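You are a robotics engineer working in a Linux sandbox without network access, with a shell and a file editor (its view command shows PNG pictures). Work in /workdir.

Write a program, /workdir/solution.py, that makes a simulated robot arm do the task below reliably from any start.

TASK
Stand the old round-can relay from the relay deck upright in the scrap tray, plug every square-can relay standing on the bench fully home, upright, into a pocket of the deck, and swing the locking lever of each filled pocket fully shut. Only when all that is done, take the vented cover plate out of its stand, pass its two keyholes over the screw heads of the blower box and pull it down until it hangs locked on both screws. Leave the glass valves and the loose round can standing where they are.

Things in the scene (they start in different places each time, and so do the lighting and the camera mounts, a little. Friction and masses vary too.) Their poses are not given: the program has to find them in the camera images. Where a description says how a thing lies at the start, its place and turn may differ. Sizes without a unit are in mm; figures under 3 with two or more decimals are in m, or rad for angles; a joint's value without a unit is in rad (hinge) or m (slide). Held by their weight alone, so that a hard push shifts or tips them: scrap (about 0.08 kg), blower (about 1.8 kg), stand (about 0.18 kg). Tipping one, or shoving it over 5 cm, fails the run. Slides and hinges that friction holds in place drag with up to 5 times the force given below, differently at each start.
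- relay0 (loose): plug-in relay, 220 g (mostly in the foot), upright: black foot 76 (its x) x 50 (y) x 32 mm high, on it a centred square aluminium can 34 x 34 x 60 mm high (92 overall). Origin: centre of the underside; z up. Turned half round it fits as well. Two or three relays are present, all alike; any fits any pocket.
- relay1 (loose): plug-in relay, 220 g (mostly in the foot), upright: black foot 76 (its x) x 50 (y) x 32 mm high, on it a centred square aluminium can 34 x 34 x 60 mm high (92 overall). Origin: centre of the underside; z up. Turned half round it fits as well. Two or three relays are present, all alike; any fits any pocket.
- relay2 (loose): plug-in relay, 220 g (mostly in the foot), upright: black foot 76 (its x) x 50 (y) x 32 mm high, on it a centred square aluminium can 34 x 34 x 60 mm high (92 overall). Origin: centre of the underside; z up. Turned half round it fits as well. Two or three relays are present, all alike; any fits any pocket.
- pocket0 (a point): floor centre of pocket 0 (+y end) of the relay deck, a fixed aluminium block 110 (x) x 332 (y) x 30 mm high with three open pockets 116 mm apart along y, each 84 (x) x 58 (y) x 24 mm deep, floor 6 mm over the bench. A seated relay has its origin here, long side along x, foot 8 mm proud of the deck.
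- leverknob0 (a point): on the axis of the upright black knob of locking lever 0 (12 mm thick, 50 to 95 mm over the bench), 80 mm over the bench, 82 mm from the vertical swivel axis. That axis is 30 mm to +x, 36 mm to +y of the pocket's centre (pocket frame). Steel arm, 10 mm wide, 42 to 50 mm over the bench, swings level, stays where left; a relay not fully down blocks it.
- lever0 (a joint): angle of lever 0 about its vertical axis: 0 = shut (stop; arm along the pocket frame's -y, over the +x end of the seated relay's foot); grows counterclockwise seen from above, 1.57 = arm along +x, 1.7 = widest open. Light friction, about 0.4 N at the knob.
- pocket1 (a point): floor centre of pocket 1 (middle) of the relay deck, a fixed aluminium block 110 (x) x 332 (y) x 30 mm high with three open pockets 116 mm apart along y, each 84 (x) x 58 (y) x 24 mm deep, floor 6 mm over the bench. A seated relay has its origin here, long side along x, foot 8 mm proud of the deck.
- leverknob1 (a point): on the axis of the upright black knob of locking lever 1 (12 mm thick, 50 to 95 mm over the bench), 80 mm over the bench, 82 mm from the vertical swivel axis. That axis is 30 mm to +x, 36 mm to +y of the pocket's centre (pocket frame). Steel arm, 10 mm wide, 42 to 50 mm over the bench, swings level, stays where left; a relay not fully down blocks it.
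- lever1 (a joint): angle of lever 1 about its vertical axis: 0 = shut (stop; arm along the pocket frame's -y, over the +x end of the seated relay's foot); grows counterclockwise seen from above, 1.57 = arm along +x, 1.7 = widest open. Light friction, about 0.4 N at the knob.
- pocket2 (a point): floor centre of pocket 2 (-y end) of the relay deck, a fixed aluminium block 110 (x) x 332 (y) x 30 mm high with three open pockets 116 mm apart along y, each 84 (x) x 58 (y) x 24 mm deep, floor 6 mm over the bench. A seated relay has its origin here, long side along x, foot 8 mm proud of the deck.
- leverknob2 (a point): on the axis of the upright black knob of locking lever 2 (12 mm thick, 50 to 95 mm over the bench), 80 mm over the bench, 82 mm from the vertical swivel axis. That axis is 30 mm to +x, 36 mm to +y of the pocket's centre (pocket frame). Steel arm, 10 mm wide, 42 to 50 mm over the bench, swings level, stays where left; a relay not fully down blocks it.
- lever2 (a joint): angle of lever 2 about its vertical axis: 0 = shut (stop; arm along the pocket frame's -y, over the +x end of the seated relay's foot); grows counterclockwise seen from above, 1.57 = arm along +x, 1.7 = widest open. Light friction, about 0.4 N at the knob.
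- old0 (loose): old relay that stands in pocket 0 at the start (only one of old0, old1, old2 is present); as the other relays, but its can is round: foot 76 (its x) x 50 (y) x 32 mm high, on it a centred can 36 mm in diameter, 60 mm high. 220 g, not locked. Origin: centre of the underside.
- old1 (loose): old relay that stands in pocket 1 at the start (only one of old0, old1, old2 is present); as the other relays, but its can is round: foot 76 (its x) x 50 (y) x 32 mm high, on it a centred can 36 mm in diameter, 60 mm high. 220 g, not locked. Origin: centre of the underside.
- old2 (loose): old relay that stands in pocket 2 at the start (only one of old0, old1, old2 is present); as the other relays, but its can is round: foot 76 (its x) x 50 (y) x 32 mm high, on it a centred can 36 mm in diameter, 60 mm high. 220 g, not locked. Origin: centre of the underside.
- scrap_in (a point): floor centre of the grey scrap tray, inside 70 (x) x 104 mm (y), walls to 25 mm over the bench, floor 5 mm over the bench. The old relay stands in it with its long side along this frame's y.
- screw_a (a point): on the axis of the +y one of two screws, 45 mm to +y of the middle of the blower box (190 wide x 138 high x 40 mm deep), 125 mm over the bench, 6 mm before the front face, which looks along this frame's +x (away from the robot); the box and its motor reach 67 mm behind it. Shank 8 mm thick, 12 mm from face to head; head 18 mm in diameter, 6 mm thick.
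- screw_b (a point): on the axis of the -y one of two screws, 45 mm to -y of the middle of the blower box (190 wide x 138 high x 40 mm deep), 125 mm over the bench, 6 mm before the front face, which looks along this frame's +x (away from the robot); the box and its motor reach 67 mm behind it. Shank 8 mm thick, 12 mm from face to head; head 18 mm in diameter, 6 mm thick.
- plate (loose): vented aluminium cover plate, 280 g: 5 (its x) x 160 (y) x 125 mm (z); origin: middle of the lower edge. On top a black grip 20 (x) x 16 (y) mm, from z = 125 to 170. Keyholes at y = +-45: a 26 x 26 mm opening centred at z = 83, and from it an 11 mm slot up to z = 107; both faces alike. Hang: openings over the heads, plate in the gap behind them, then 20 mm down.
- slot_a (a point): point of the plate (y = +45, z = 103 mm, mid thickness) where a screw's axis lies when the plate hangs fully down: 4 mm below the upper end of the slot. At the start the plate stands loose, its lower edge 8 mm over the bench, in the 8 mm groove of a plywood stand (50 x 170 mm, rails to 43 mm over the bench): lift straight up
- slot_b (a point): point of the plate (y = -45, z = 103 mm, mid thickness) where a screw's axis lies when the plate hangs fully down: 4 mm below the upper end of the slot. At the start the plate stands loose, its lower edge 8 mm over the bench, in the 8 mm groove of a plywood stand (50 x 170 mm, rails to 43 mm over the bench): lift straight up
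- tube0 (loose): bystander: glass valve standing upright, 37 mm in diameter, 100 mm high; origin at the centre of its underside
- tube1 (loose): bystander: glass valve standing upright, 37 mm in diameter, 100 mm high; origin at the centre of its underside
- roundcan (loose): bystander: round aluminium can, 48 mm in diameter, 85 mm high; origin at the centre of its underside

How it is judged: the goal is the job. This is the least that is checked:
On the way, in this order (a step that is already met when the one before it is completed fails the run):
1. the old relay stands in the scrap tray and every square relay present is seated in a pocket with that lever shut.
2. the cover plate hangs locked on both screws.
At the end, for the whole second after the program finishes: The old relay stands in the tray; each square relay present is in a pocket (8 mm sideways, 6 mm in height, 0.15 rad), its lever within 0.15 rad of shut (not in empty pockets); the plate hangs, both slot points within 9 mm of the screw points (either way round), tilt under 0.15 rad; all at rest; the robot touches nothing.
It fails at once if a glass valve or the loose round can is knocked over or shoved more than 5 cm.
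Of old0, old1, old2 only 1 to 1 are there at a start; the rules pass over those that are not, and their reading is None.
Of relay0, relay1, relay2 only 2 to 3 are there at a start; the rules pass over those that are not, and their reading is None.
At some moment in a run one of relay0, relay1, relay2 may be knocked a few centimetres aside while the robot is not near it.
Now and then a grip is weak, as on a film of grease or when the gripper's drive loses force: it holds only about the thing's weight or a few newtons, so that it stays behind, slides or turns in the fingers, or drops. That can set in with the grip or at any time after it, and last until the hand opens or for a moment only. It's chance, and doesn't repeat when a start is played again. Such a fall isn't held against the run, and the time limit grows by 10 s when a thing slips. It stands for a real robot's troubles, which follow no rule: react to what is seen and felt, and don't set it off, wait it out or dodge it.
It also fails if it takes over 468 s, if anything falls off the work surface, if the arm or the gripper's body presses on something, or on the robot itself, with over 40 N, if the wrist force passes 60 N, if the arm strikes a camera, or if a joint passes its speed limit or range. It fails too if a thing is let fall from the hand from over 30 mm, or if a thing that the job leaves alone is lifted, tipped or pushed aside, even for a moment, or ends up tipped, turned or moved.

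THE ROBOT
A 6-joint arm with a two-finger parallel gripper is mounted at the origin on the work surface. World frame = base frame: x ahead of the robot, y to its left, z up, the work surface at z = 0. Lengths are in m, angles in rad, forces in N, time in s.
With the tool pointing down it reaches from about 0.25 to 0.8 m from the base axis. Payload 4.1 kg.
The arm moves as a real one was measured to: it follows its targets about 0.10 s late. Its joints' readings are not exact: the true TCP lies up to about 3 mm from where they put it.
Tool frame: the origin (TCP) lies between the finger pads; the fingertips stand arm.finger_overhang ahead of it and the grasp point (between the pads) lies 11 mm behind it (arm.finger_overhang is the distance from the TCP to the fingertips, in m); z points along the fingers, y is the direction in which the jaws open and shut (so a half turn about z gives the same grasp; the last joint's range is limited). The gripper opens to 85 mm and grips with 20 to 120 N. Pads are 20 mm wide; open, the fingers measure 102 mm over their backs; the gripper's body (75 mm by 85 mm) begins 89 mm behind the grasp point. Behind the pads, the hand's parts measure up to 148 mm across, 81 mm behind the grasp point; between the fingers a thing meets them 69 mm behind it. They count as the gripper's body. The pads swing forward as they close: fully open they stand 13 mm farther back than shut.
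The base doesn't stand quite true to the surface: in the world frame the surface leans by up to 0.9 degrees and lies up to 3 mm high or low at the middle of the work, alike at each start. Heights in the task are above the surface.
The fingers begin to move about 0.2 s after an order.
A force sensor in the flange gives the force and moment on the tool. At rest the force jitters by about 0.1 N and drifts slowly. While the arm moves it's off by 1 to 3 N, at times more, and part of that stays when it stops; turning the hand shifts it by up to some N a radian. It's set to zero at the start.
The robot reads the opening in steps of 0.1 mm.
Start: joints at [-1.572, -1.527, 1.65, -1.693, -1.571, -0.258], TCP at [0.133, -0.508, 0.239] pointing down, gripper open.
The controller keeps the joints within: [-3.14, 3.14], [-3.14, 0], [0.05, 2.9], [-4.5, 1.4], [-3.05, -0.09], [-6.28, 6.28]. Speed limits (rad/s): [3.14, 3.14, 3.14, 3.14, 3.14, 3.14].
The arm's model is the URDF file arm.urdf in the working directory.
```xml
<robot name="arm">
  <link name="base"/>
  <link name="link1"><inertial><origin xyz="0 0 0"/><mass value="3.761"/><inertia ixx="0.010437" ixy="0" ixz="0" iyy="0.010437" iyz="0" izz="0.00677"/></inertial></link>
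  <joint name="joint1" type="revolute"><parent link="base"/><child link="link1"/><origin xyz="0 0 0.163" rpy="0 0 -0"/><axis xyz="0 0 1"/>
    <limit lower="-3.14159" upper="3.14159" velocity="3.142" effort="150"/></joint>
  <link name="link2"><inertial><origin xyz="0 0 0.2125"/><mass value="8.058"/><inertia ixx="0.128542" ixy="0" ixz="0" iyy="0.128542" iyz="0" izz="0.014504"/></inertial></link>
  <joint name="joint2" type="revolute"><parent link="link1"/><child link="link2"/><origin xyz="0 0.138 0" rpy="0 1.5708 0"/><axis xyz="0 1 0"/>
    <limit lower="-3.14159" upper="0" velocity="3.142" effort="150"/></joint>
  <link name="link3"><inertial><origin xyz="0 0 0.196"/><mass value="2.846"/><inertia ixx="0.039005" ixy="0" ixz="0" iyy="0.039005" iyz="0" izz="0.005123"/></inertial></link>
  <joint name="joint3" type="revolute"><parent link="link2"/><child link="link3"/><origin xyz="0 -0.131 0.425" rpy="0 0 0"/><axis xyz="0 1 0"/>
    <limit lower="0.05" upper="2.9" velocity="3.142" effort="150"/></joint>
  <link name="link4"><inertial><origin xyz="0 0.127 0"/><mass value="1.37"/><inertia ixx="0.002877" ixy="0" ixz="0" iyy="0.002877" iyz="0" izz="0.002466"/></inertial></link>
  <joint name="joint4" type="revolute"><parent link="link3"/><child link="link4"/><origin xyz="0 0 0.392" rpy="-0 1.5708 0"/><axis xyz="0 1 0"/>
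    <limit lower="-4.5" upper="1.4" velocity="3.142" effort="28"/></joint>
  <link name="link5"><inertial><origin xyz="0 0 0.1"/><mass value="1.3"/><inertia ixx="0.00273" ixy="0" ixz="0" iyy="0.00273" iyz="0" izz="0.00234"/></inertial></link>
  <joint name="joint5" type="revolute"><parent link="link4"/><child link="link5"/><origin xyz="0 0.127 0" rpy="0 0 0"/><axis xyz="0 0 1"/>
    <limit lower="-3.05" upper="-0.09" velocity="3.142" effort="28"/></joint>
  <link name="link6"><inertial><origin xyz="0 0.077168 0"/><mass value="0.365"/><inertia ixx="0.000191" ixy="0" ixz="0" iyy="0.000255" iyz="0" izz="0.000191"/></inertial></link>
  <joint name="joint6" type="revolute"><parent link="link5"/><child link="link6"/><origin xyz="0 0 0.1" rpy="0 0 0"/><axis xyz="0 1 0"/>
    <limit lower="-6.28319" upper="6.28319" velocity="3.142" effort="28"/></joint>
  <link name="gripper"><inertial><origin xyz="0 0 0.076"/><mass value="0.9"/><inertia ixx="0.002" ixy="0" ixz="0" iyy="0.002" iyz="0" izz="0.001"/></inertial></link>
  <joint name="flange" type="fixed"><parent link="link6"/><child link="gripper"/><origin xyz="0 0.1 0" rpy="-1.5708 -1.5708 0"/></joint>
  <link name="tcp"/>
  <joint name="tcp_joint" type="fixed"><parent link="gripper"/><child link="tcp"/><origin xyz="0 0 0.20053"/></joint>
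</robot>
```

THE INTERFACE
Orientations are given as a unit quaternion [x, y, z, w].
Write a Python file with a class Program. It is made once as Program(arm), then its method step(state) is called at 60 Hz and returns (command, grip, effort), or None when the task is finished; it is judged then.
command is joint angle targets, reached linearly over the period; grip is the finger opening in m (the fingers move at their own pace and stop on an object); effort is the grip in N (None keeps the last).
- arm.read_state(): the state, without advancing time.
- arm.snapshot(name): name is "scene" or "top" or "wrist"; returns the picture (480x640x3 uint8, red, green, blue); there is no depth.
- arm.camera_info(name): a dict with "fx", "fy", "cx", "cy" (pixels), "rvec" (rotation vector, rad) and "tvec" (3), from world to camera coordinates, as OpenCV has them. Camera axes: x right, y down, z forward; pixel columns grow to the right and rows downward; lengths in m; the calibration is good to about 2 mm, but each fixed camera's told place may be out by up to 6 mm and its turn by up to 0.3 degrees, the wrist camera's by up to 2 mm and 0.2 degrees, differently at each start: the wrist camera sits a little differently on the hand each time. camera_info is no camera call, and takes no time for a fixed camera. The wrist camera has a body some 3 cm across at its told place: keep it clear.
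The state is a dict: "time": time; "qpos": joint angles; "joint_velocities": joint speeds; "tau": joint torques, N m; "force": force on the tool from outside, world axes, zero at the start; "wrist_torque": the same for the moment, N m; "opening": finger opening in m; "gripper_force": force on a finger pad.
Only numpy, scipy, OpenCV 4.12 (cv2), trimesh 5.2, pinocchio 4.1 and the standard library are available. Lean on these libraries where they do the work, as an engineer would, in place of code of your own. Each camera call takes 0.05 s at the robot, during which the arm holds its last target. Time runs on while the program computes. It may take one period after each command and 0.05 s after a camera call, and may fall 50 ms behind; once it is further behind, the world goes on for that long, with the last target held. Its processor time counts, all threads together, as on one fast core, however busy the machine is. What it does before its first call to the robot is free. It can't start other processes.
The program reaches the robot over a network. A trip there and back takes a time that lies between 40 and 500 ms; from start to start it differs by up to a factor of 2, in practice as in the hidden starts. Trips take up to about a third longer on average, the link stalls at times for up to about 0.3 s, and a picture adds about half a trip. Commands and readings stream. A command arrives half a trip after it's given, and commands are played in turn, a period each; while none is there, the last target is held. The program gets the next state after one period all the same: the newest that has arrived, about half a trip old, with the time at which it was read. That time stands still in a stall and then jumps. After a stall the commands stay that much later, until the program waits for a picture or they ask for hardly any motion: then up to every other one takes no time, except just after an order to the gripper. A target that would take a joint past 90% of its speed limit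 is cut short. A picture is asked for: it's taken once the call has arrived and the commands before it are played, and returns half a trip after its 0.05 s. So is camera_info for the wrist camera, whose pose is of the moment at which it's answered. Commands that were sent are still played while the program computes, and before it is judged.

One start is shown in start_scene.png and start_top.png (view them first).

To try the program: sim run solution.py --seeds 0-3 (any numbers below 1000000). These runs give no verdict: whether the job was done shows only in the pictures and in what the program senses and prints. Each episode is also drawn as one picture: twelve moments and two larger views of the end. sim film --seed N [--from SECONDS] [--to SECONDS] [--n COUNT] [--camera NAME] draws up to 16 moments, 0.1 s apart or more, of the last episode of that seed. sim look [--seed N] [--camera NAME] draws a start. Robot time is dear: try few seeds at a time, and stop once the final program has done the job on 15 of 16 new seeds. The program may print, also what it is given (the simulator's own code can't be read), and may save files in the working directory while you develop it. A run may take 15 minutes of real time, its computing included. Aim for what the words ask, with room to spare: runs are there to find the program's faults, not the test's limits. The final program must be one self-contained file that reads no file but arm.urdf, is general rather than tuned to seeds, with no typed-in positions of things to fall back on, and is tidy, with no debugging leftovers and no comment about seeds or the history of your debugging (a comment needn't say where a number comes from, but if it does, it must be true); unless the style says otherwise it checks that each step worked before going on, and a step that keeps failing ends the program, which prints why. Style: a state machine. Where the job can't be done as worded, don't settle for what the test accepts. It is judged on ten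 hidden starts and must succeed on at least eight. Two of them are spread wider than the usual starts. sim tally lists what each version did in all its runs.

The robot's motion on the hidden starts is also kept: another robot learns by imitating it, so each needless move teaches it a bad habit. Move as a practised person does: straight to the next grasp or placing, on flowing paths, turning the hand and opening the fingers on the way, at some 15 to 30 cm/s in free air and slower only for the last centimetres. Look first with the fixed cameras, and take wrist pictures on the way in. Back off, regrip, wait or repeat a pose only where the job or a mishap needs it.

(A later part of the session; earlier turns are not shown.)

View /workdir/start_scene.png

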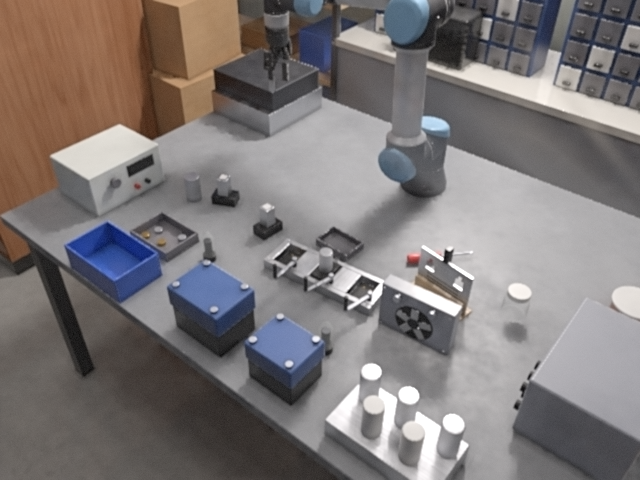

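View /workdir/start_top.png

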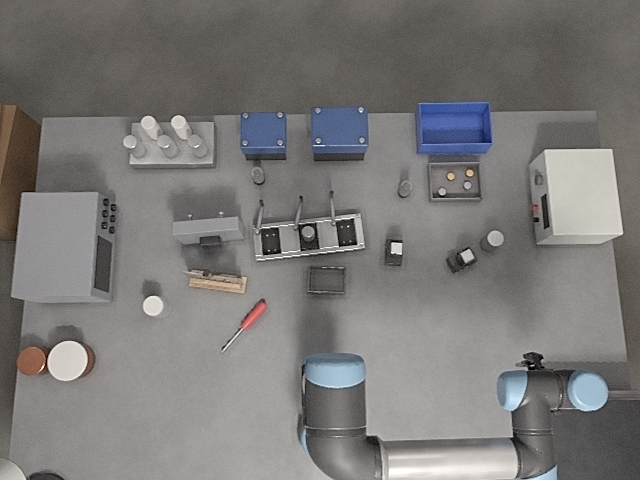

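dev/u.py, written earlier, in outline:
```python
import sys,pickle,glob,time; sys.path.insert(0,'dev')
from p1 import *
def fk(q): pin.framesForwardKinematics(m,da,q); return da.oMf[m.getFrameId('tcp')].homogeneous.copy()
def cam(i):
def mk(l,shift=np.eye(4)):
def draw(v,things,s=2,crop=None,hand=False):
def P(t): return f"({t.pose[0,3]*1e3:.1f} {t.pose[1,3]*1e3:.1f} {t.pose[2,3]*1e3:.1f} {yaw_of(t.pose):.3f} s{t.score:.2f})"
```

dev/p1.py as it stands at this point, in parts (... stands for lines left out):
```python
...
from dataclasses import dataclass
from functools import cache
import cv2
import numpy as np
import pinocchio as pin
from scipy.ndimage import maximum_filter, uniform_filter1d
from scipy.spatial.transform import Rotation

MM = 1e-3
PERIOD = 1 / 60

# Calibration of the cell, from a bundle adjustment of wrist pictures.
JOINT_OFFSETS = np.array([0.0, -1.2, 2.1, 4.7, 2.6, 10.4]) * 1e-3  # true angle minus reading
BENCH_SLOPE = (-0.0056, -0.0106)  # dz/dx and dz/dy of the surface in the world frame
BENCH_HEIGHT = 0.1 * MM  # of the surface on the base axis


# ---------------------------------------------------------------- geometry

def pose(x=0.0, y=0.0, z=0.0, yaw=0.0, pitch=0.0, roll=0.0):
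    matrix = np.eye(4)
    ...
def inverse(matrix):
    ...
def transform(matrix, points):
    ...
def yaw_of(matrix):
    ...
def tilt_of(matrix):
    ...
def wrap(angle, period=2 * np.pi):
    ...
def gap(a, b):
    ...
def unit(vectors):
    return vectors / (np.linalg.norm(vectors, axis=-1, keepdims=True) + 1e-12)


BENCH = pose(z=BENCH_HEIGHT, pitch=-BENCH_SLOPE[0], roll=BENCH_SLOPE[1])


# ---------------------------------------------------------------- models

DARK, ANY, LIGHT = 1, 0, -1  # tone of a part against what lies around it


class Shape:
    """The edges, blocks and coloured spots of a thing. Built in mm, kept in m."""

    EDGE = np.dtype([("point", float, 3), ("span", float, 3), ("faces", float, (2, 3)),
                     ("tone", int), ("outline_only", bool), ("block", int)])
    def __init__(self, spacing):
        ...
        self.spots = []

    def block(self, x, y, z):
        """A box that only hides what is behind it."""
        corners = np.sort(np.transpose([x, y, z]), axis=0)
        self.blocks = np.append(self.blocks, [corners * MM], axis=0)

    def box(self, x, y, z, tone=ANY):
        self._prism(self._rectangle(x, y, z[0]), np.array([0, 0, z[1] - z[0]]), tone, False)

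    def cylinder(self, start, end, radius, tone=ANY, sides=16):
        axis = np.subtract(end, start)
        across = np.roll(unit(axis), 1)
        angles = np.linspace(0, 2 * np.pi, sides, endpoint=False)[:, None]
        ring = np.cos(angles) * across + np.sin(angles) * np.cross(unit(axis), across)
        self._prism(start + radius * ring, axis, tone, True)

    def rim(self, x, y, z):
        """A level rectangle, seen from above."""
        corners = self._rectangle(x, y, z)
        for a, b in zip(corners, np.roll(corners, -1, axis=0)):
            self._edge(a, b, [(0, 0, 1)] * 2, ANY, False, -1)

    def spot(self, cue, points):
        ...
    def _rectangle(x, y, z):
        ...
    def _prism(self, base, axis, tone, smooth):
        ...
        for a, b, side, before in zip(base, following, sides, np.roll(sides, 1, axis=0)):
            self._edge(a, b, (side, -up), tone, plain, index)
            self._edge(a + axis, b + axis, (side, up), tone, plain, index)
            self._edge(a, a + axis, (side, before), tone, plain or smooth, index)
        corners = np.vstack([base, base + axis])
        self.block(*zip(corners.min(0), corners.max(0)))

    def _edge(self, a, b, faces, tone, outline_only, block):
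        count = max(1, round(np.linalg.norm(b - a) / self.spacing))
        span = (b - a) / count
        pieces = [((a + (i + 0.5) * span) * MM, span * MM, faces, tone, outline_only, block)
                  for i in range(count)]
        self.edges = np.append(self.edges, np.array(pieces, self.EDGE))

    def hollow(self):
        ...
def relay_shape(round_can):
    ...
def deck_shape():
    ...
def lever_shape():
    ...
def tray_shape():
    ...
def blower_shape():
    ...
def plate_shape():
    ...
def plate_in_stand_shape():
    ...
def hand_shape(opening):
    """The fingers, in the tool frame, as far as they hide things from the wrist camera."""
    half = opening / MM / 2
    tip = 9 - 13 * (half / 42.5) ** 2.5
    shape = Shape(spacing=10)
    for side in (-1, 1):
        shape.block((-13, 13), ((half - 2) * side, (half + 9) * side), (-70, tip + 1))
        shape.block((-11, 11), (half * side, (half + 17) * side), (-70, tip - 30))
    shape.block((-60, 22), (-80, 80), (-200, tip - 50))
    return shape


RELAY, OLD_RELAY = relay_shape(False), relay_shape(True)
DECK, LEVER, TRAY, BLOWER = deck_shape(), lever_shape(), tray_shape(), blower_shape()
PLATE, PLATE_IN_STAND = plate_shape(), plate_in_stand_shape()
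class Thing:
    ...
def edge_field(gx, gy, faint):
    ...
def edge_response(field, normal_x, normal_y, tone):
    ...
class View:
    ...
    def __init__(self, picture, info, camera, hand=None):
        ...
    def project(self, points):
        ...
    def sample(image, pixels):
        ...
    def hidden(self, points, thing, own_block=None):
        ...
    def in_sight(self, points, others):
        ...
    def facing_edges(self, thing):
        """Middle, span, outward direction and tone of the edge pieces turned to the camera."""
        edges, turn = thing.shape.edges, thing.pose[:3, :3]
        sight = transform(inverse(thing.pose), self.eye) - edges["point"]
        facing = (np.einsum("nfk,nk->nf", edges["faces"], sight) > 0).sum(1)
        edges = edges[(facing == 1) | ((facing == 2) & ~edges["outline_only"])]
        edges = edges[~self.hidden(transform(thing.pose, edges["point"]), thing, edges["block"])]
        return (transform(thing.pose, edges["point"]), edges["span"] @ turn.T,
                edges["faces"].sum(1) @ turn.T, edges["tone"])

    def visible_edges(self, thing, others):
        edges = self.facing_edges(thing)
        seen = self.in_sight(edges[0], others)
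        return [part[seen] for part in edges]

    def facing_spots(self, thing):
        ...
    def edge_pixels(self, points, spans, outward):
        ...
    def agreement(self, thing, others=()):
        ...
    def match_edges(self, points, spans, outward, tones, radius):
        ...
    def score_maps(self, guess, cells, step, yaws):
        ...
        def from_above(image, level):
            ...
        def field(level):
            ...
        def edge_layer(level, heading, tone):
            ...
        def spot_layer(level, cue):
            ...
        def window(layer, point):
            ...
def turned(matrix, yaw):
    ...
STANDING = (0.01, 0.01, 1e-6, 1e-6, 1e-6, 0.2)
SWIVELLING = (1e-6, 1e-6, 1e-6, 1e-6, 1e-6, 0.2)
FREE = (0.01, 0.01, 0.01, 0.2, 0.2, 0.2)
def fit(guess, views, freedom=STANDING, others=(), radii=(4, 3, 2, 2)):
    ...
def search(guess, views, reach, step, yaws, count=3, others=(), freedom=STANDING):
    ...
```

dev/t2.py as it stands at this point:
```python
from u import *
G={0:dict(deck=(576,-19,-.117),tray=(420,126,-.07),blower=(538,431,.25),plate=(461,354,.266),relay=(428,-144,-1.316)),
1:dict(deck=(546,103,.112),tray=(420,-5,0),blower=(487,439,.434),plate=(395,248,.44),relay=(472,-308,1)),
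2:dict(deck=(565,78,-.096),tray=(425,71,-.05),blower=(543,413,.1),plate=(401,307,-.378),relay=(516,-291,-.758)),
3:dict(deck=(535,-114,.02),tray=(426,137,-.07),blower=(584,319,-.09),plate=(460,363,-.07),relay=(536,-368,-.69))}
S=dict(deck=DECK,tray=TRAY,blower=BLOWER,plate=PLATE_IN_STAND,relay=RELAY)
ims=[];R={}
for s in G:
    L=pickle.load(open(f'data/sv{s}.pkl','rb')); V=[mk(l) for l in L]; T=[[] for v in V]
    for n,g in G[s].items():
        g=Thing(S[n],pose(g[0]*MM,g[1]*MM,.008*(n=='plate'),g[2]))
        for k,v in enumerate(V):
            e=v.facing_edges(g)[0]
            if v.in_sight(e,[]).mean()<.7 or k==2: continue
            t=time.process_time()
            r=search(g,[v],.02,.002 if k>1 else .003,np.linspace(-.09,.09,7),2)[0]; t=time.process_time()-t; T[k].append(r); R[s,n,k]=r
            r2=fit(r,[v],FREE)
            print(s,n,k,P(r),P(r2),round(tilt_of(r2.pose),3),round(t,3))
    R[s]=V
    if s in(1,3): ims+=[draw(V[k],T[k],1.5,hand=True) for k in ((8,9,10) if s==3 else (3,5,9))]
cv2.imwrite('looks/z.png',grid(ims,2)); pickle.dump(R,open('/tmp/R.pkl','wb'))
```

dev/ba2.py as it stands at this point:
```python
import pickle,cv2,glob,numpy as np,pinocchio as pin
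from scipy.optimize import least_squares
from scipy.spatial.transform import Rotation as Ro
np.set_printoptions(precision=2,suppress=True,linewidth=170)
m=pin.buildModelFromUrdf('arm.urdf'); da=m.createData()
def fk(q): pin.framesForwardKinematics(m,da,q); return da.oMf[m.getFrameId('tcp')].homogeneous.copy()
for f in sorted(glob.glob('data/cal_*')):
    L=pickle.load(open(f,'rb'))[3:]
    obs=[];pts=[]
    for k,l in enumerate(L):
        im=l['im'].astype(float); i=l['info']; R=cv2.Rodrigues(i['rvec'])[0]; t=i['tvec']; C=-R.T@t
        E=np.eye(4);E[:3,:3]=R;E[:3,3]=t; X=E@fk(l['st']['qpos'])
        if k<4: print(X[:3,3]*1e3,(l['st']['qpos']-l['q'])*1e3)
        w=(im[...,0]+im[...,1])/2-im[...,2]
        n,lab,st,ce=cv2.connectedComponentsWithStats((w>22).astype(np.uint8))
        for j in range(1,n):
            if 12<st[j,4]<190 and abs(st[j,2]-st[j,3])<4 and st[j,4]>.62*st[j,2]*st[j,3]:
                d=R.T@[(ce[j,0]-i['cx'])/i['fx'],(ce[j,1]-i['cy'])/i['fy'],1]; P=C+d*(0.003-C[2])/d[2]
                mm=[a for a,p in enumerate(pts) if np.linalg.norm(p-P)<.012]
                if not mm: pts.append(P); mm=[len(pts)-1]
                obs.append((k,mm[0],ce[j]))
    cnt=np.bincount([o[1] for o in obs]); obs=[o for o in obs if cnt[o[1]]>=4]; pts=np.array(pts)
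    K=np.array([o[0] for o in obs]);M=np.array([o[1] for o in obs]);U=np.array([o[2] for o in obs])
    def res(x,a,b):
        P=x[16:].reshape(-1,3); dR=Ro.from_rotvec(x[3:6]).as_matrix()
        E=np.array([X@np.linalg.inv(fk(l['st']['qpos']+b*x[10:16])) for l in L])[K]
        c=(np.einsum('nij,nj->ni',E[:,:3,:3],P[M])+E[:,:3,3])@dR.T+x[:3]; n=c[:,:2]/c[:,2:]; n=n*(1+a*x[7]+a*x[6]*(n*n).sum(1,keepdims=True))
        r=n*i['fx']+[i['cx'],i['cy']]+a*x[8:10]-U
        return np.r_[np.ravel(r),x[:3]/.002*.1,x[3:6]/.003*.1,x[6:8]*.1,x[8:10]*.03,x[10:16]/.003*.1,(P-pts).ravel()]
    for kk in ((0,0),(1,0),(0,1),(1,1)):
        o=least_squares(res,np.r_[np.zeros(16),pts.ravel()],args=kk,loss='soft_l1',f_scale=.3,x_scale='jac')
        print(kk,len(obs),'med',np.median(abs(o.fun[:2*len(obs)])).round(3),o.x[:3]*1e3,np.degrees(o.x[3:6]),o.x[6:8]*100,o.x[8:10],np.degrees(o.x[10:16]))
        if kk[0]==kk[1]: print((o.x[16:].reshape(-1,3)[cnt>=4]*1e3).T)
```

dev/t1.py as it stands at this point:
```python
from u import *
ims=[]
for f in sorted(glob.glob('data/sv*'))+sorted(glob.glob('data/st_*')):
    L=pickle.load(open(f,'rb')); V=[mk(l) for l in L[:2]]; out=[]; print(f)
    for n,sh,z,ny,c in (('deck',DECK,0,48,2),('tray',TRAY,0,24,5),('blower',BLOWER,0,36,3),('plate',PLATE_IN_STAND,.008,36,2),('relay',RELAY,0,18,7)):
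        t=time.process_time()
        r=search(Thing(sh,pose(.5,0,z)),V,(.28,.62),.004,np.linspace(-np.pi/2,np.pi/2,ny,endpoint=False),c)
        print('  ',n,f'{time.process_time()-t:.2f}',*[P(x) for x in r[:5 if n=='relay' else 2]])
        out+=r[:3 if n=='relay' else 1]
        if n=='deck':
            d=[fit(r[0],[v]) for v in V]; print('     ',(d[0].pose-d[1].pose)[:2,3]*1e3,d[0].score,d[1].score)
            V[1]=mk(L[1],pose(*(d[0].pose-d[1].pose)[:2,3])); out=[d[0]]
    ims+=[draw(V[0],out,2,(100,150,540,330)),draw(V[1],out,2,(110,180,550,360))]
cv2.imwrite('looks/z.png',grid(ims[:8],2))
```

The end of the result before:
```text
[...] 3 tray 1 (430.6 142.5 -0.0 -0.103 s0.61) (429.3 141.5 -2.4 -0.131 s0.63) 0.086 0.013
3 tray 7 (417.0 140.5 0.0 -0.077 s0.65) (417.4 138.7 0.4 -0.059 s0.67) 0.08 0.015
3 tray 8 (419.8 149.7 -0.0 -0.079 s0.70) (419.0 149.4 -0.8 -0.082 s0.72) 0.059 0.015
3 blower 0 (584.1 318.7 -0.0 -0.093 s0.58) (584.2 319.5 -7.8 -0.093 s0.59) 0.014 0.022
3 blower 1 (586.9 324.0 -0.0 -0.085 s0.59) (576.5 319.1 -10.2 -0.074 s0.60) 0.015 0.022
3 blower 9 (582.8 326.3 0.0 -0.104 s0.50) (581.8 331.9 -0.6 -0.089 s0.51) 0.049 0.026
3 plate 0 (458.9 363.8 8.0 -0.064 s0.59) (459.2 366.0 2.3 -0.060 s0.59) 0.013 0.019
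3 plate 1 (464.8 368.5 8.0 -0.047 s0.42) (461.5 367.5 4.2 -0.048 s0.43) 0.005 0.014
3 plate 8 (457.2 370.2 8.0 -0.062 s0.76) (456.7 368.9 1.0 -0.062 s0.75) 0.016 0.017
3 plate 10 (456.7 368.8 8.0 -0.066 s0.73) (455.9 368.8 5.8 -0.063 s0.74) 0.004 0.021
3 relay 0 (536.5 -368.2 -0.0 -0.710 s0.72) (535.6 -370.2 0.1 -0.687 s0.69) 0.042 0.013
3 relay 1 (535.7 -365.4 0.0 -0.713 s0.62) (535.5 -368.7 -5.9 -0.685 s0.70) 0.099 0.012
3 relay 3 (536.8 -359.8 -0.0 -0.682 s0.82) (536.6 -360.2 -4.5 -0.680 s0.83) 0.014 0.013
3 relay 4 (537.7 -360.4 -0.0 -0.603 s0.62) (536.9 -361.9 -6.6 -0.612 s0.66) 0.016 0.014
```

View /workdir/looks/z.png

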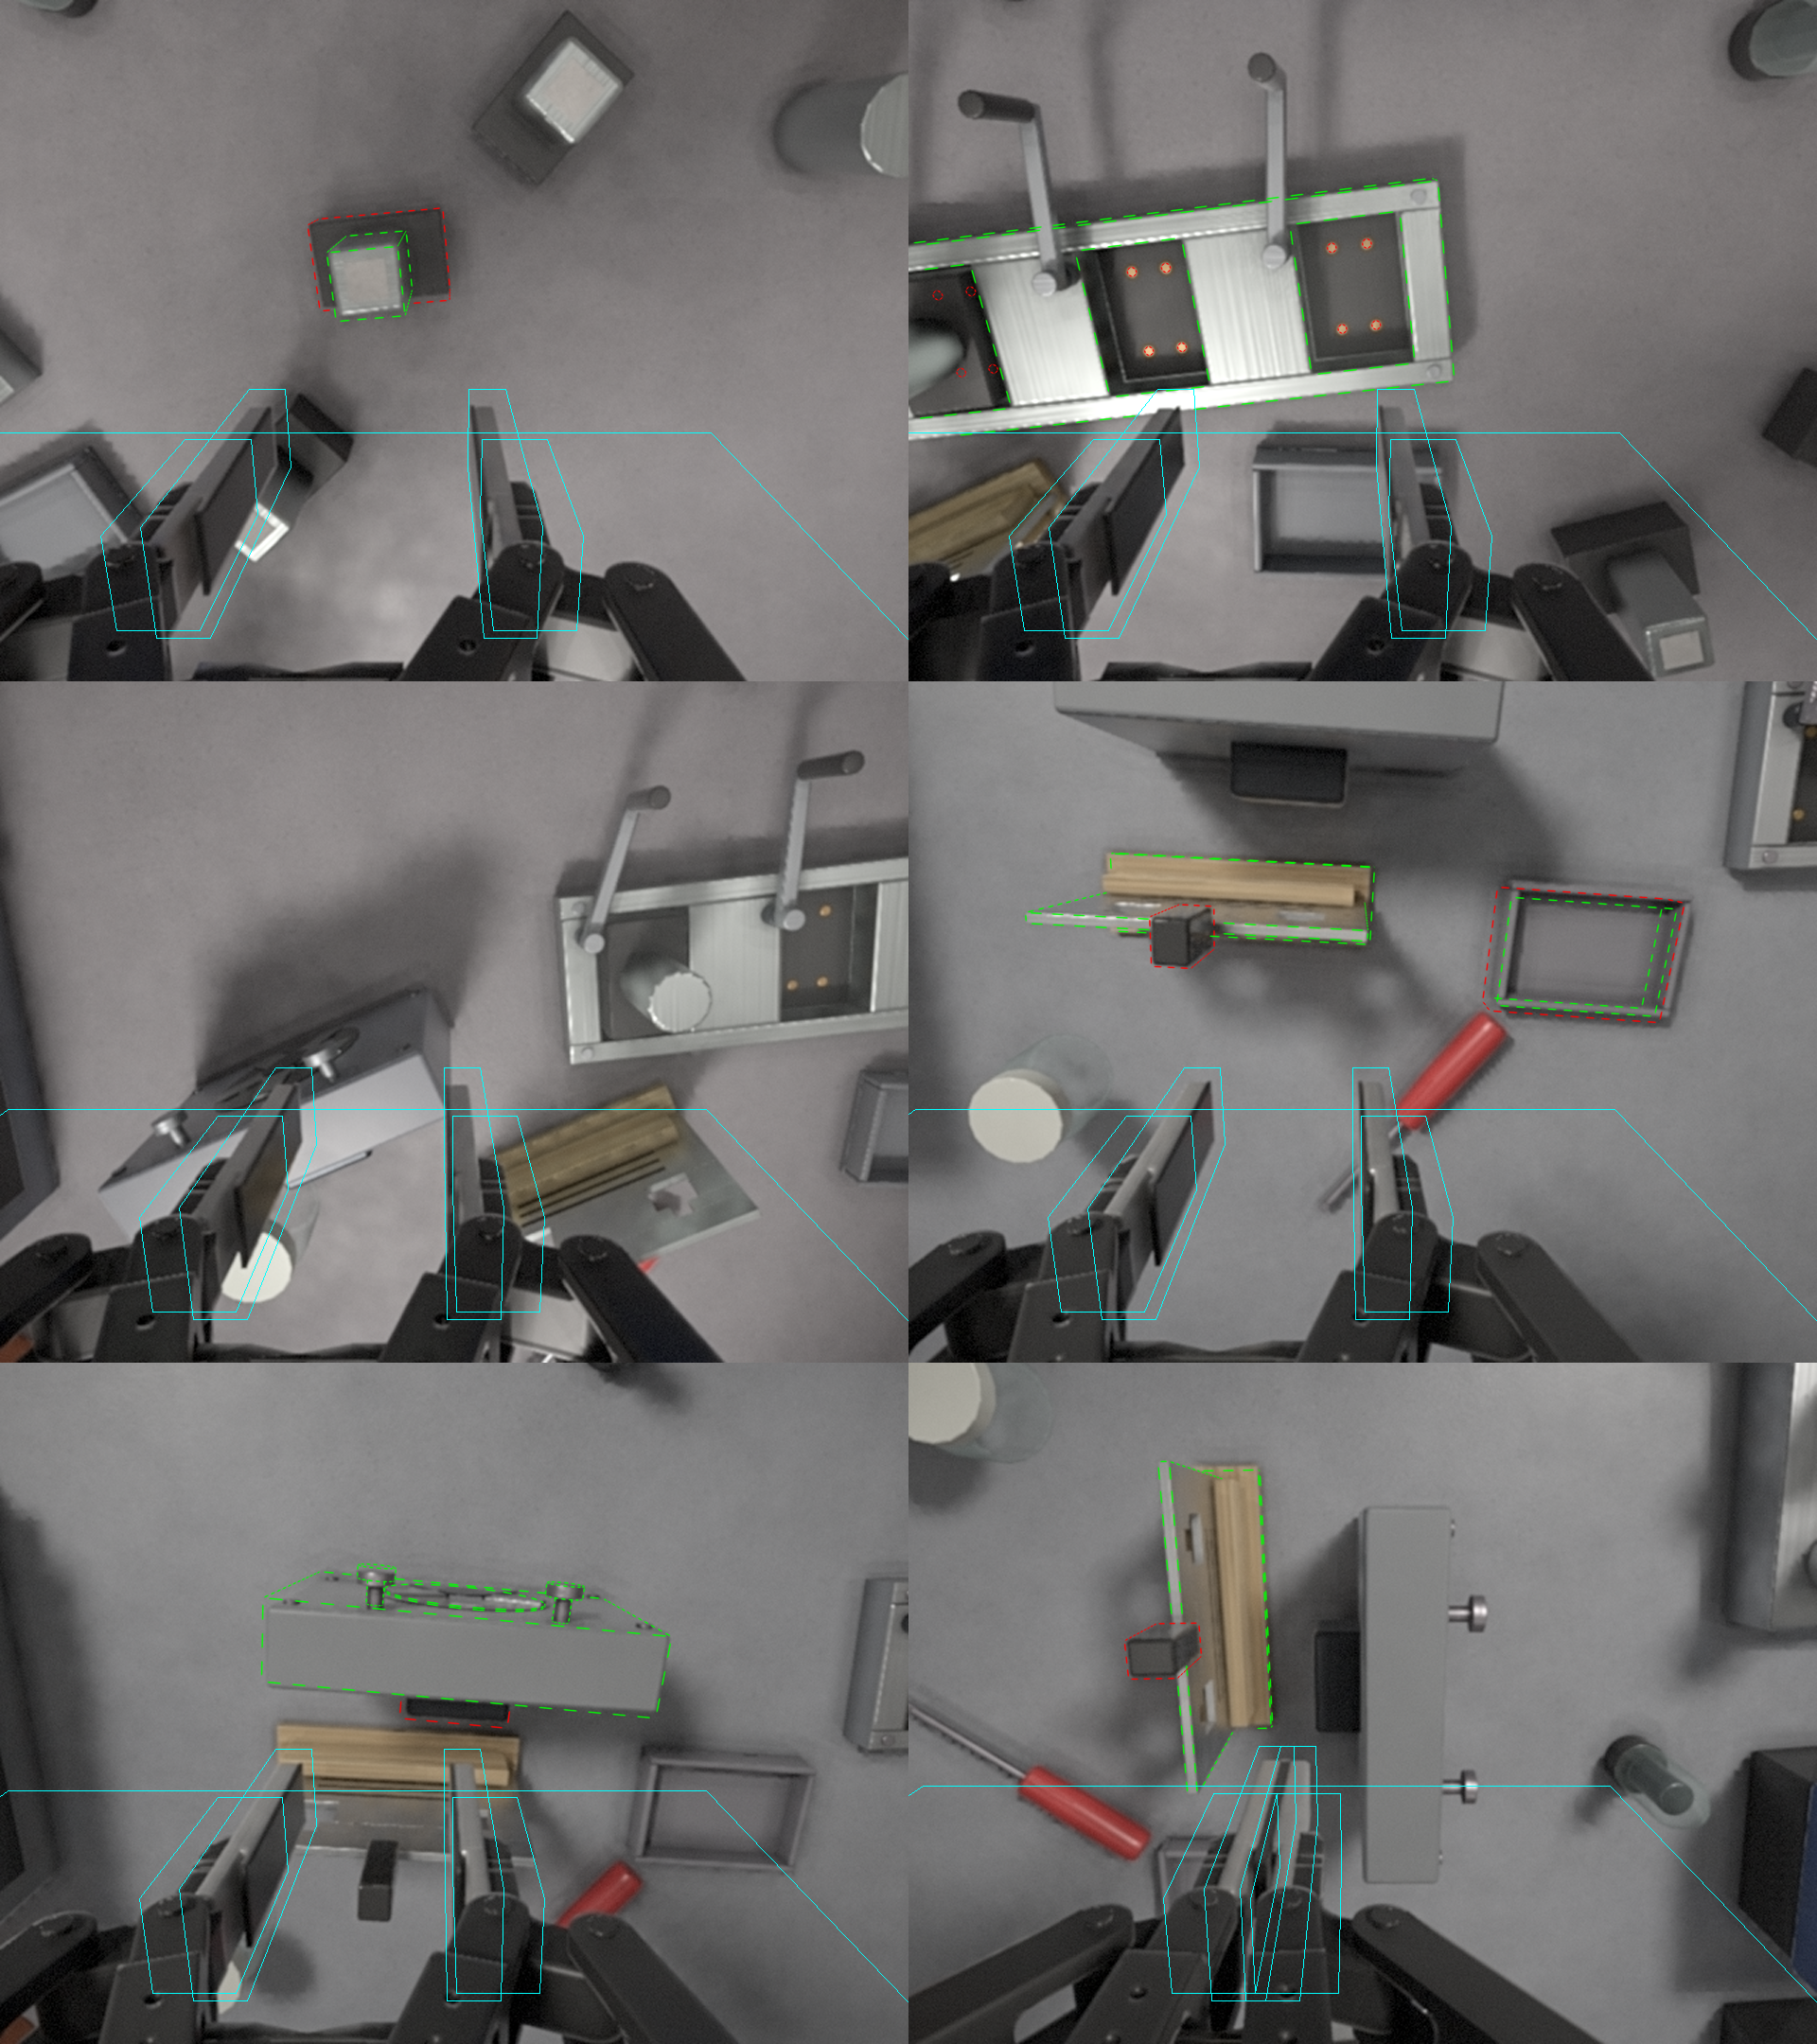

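```bash
cd /workdir; python3 - <<'E'
s=open('dev/p1.py').read()
def R(a,b):
    global s
    assert a in s,a
    s=s.replace(a,b)
R('''("outline_only", bool), ("block", int)])''','''("outline_only", bool), ("block", int), ("rounding", float)])''')
R('''    def box(self, x, y, z, tone=ANY):
        self._prism(self._rectangle(x, y, z[0]), np.array([0, 0, z[1] - z[0]]), tone, False)
''','''    def box(self, x, y, z, tone=ANY, rounding=0.0):
        self._prism(self._rectangle(x, y, z[0]), np.array([0, 0, z[1] - z[0]]), tone, False)
        self.edges["rounding"][self.edges["block"] == len(self.blocks) - 1] = rounding * MM
''')
R("tone, outline_only, block)\n                  for","tone, outline_only, block, 0)\n                  for")
R("def rim(self, x, y, z):","def rim(self, x, y, z, tone=ANY):")
R("""            self._edge(a, b, [(0, 0, 1)] * 2, ANY, False, -1)""","""            nearly_up = UP + 0.01 * unit(np.cross(b - a, UP))
            self._edge(a, b, (nearly_up, -UP), tone, False, -1)""")
R("PERIOD = 1 / 60\n","PERIOD = 1 / 60\nUP = np.array([0.0, 0.0, 1.0])\n")
a=s.index("        edges = edges[(facing == 1) |"); b=s.index("    def visible_edges")
s=s[:a]+'''        keep = (facing == 1) | ((facing == 2) & ~edges["outline_only"])
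        keep[keep] = ~self.hidden(transform(thing.pose, edges["point"][keep]), thing, edges["block"][keep])
        edges, outward = edges[keep], edges["faces"][keep].sum(1)
        # The outline of a rounded edge lies where the line of sight grazes it.
        grazed = unit(np.cross(edges["span"], sight[keep]))
        grazed *= np.sign((grazed * outward).sum(1, keepdims=True))
        bulge = np.where(facing[keep, None] == 1, grazed, unit(outward)) - outward
        points = edges["point"] + edges["rounding"][:, None] * bulge
        return transform(thing.pose, points), edges["span"] @ turn.T, outward @ turn.T, edges["tone"]

'''+s[b:]
R("(-70, tip + 1))","(-100, tip))");R("(-70, tip - 30))","(-100, tip - 45))");R("(-60, 22), (-80, 80), (-200, tip - 50)","(-60, 21), (-80, 80), (-200, tip - 89)")
R("(-13, 13), ((half - 2) * side, (half + 9)","(-12, 12), ((half - 1) * side, (half + 8)")
R("BENCH_HEIGHT = 0.1","BENCH_HEIGHT = -1.0")
open('dev/p1.py','w').write(s)
E
cat > dev/t3.py <<'E'
from u import *
import u
G={0:dict(deck=(571.5,-18,-.113),tray=(424.5,126,-.07),blower=(538,429,.155),plate=(452.5,347,.247),relay=(426,-140,-1.3),relay2=(581,-347,.74)),
1:dict(deck=(551.7,95,.112),tray=(427,-19,-.03),blower=(485,438,.41),plate=(398,243.5,.44),relay=(475,-314,1.15)),
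2:dict(deck=(556,78,-.096),tray=(419,69,-.025),blower=(533,414,.11),plate=(391,307,-.37),relay=(506,-294,-.775),relay2=(597,-270,-1.24)),
3:dict(deck=(533.5,-108,.02),tray=(418,145,-.077),blower=(583,326,-.095),plate=(457,369.5,-.064),relay=(537,-360,-.68),relay2=(405,-228,-.59))}
CO={0:(.46,1.27,.52,-.03,-.16,-.09),1:(-2.11,.91,.87,-.03,-.01,-.06),2:(-.22,1.61,1.49,.01,.03,.11),3:(-.2,.32,-.05,-.03,-.11,-.01)}
def relay(rf=1,rc=2.5,lab=11,lab2=11):
    s=Shape(8); s.box((-38,38),(-25,25),(0,32),DARK,rf); s.box((-17,17),(-17,17),(32,92),ANY,rc); s.rim((-lab,lab),(-lab2,lab2),92.3); return s
def deck(r=1,h=7.5,pr=2.8,w=0):
    s=Shape(14); s.box((-55,55),(-166,166),(0,30),ANY,r); s.hollow(); s.blocks=np.vstack([s.blocks,DECK.blocks[1:7]])
    for c in (116,0,-116):
        s.rim((-42-w,42+w),(c-29-w,c+29+w),30)
        for x in(-24,24):
            for y in(c-10,c+10): s.cylinder((x,y,h-.7),(x,y,h),pr,LIGHT,6)
    return s
def tray(w=4,r=.5):
    s=Shape(10); s.box((-35-w,35+w),(-52-w,52+w),(0,25),ANY,r); s.hollow(); s.blocks=np.vstack([s.blocks,TRAY.blocks[1:]]); s.rim((-35,35),(-52,52),25,DARK); s.rim((-35,35),(-52,52),5,LIGHT); return s
def blower(r=2,mx=66,my=30,mz=95,mr=2,fz=65,fr=46,fx=1):
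    s=Shape(12); s.box((-40,0),(-95,95),(0,138),ANY,r); s.box((-mx,-40),(-my,my),(mz-2*my,mz),DARK,mr); s.cylinder((0,0,fz),(max(fx,.1),0,fz),fr,sides=24); s.spacing=3
    for y in(-45,45): s.cylinder((0,y,125),(12,y,125),4,sides=12); s.cylinder((12,y,125),(18,y,125),9)
    return s
def plate(r=.5,rg=1.5,rx=14,ry=75):
    s=Shape(10); s.box((-2.5,2.5),(-80,80),(0,125),ANY,r); s.spacing=5; s.box((-10,10),(-8,8),(125,170),DARK,rg); s.spacing=12; s.box((-25,25),(-85,85),(-8,0))
    for k in(-1,1): s.box((4*k,rx*k),(-ry,ry),(0,35))
    return s
VV={}
for s in G:
    L=pickle.load(open(f'data/sv{s}.pkl','rb'))[3:]
    if s==0: L+=pickle.load(open(sorted(glob.glob('data/cal_*'))[0],'rb'))[3:]
    D=pose(*np.array(CO[s][:3])*MM); D[:3,:3]=Rotation.from_rotvec(np.radians(CO[s][3:])).as_matrix()
    for l in L:
        E=D@inverse(cam(l['info'])); l['info']['rvec']=cv2.Rodrigues(E[:3,:3])[0]; l['info']['tvec']=E[:3,3]
    VV[s]=[mk(l) for l in L]
n=sys.argv[1]; f=globals()[n]; x=list(f.__defaults__); sets=[]
for s in G:
    for k,g in G[s].items():
        if k.startswith(n):
            g=Thing(f(),pose(g[0]*MM,g[1]*MM,.008*(n=='plate'),g[2])); V=[v for v in VV[s] if v.in_sight(v.facing_edges(g)[0],[]).mean()>.5]
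            sets.append([fit(g,V,radii=(8,6,4,3,2)),V])
Z=(.01,.01,.002,1e-6,1e-6,.2)
def ev(x,keep=False):
    sh=f(*x); c=[]
    for e in sets:
        t=fit(Thing(sh,e[0].pose),e[1],Z,radii=(2,2))
        if keep: e[0]=t
        for v in e[1]:
            o,w,_=v.match_edges(*v.visible_edges(t,[]),3); c.append(np.mean(w*np.exp(-(o/.9)**2))+v.agreement(t))
    return np.mean(c)
for st in (4,2,2,1,1,.5,.5):
    b=ev(x,True)
    for i in range(len(x)):
        for d in(-st,st):
            y=list(x); y[i]+=d
            if y[i]<0: continue
            c=ev(y)
            if c>b: b,x=c,y; break
print(n,dict(zip(f.__code__.co_varnames,x)),ev(x,True))
ims=[]
for t,V in sets:
    print('  ',P(t),len(V),np.array([(fit(t,[v],(.01,.01,.01,1e-6,1e-6,.2)).pose-t.pose)[:3,3]*1e3 for v in V[:4]]).round(1).tolist())
    for v in V[:1]:
        c=np.clip(v.project(t.pose[:3,3]+[0,0,.05]).astype(int),(110,75),(530,405)); ims.append(draw(v,[t],2,(c[0]-110,c[1]-75,c[0]+110,c[1]+75)))
cv2.imwrite(f'/tmp/{n}.png',grid(ims[:4],4))
E
export OMP_NUM_THREADS=1; for n in relay deck tray blower plate; do python3 dev/t3.py $n > /tmp/$n.txt 2>&1 & done; wait; cat /tmp/{relay,deck,tray,blower,plate}.txt; python3 -c "
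import cv2,numpy as np
cv2.imwrite('looks/z.png',np.vstack([cv2.imread(f'/tmp/{n}.png') for n in 'relay deck tray blower plate'.split()]))"
```

View /workdir/looks/z.png

```text
relay {'rf': 3, 'rc': 3.5, 'lab': 15.5, 'lab2': 15.5} 1.1944626416971076
   (423.2 -143.6 0.4 -1.371 s0.67) 14 [[-0.4, 0.3, 0.2], [-0.1, 0.0, -0.8], [-0.6, -0.1, -3.6], [1.9, 3.7, 7.4]]
   (582.1 -347.2 -1.7 0.857 s0.33) 3 [[-1.9, -1.6, 9.6], [0.1, 0.1, -0.5], [-0.5, -3.2, -8.0]]
   (476.5 -317.3 -0.3 1.161 s0.58) 2 [[0.0, 0.8, -2.2], [-0.8, -0.7, -2.1]]
   (509.0 -291.8 -0.8 -0.766 s0.66) 2 [[-0.2, 0.7, -1.5], [-0.3, -0.4, -1.6]]
   (599.9 -269.8 1.3 -1.271 s0.65) 2 [[-0.4, -0.4, 1.1], [0.5, -1.5, -5.9]]
   (536.4 -361.5 -0.5 -0.675 s0.76) 2 [[0.0, 0.0, -0.3], [0.0, 0.1, 0.1]]
   (405.6 -229.1 1.0 -0.526 s0.63) 3 [[-1.2, 1.5, -5.6], [0.4, 0.1, 0.7], [-0.0, -0.5, -0.6]]
deck {'r': 1, 'h': 8.0, 'pr': 3.3, 'w': 0} 1.402161986308868
   (572.9 -18.6 0.3 -0.113 s0.72) 16 [[-0.1, -0.2, 0.6], [-0.1, 0.1, -0.4], [-0.0, -0.1, 0.2], [0.1, -0.2, -0.2]]
   (552.9 93.0 0.1 0.110 s0.72) 5 [[-0.2, -0.1, 0.2], [0.1, -0.1, 0.3], [0.2, -0.2, -1.0], [0.1, -0.2, -0.6]]
   (557.8 77.9 0.0 -0.096 s0.72) 4 [[0.0, 0.0, -0.0], [-0.0, -0.0, -0.5], [0.1, -0.0, 0.5], [-0.2, 0.4, 0.6]]
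   (534.0 -109.0 0.1 0.022 s0.79) 5 [[0.1, -0.2, 0.3], [0.0, -0.0, 0.3], [0.0, -0.1, 0.1], [-0.1, -0.0, -0.4]]
tray {'w': 0.5, 'r': 1.0} 1.3604775615537896
   (422.0 125.3 0.5 -0.070 s0.72) 15 [[1.5, -2.2, 4.8], [0.0, 0.0, -0.3], [0.2, 0.3, 0.2], [-0.1, 0.1, -0.7]]
   (422.0 -15.7 0.8 -0.031 s0.79) 3 [[1.5, -2.7, 3.5], [0.4, -0.4, 1.3], [0.1, 0.3, 0.4]]
   (417.9 69.1 0.2 -0.020 s0.86) 4 [[0.8, -1.0, 2.1], [0.3, 0.1, 0.8], [0.2, 0.7, 1.0], [1.1, 1.2, 2.0]]
   (415.1 143.9 -0.3 -0.077 s0.41) 4 [[8.1, -8.3, 18.0], [-2.5, 0.6, -2.8], [0.2, -0.0, 0.1], [0.9, -0.4, -0.5]]
blower {'r': 4.5, 'mx': 66, 'my': 29, 'mz': 88, 'mr': 6, 'fz': 65, 'fr': 46, 'fx': 3} 1.1509037211332382
   (539.4 428.5 2.1 0.154 s0.56) 4 [[0.3, 0.4, -0.9], [0.2, -0.3, 0.5], [-0.2, 0.6, -1.1], [-0.5, 0.4, -1.2]]
   (490.1 433.9 1.8 0.418 s0.56) 3 [[-0.1, 0.2, -0.3], [-0.0, -0.1, -0.0], [0.1, -0.1, -0.1]]
   (533.8 414.7 0.9 0.116 s0.55) 3 [[0.1, 0.0, 0.1], [0.7, -0.4, 1.0], [-0.2, -0.0, 0.2]]
   (582.1 325.3 1.1 -0.075 s0.62) 2 [[0.1, -0.1, 0.0], [-0.1, 0.2, 0.6]]
plate {'r': 0.0, 'rg': 4.0, 'rx': 13.5, 'ry': 72.0} 1.2248757438221427
   (453.7 348.6 8.3 0.248 s0.60) 6 [[0.2, -0.8, -2.5], [-0.1, 0.2, -0.7], [-0.5, -0.1, -1.3], [-0.3, -0.2, -0.9]]
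   (399.5 240.8 9.0 0.440 s0.64) 3 [[-0.2, 0.3, -0.5], [-0.3, -0.3, -1.3], [-1.3, -1.0, -2.3]]
   (392.1 307.3 8.2 -0.370 s0.67) 3 [[0.8, -1.1, 2.2], [-0.2, 0.3, -0.7], [0.3, 0.2, 1.1]]
   (457.5 369.5 8.6 -0.061 s0.70) 4 [[-0.2, 0.9, -1.4], [0.1, 0.0, 0.3], [-0.1, -0.4, -0.4], [-0.3, -0.1, -0.9]]
```

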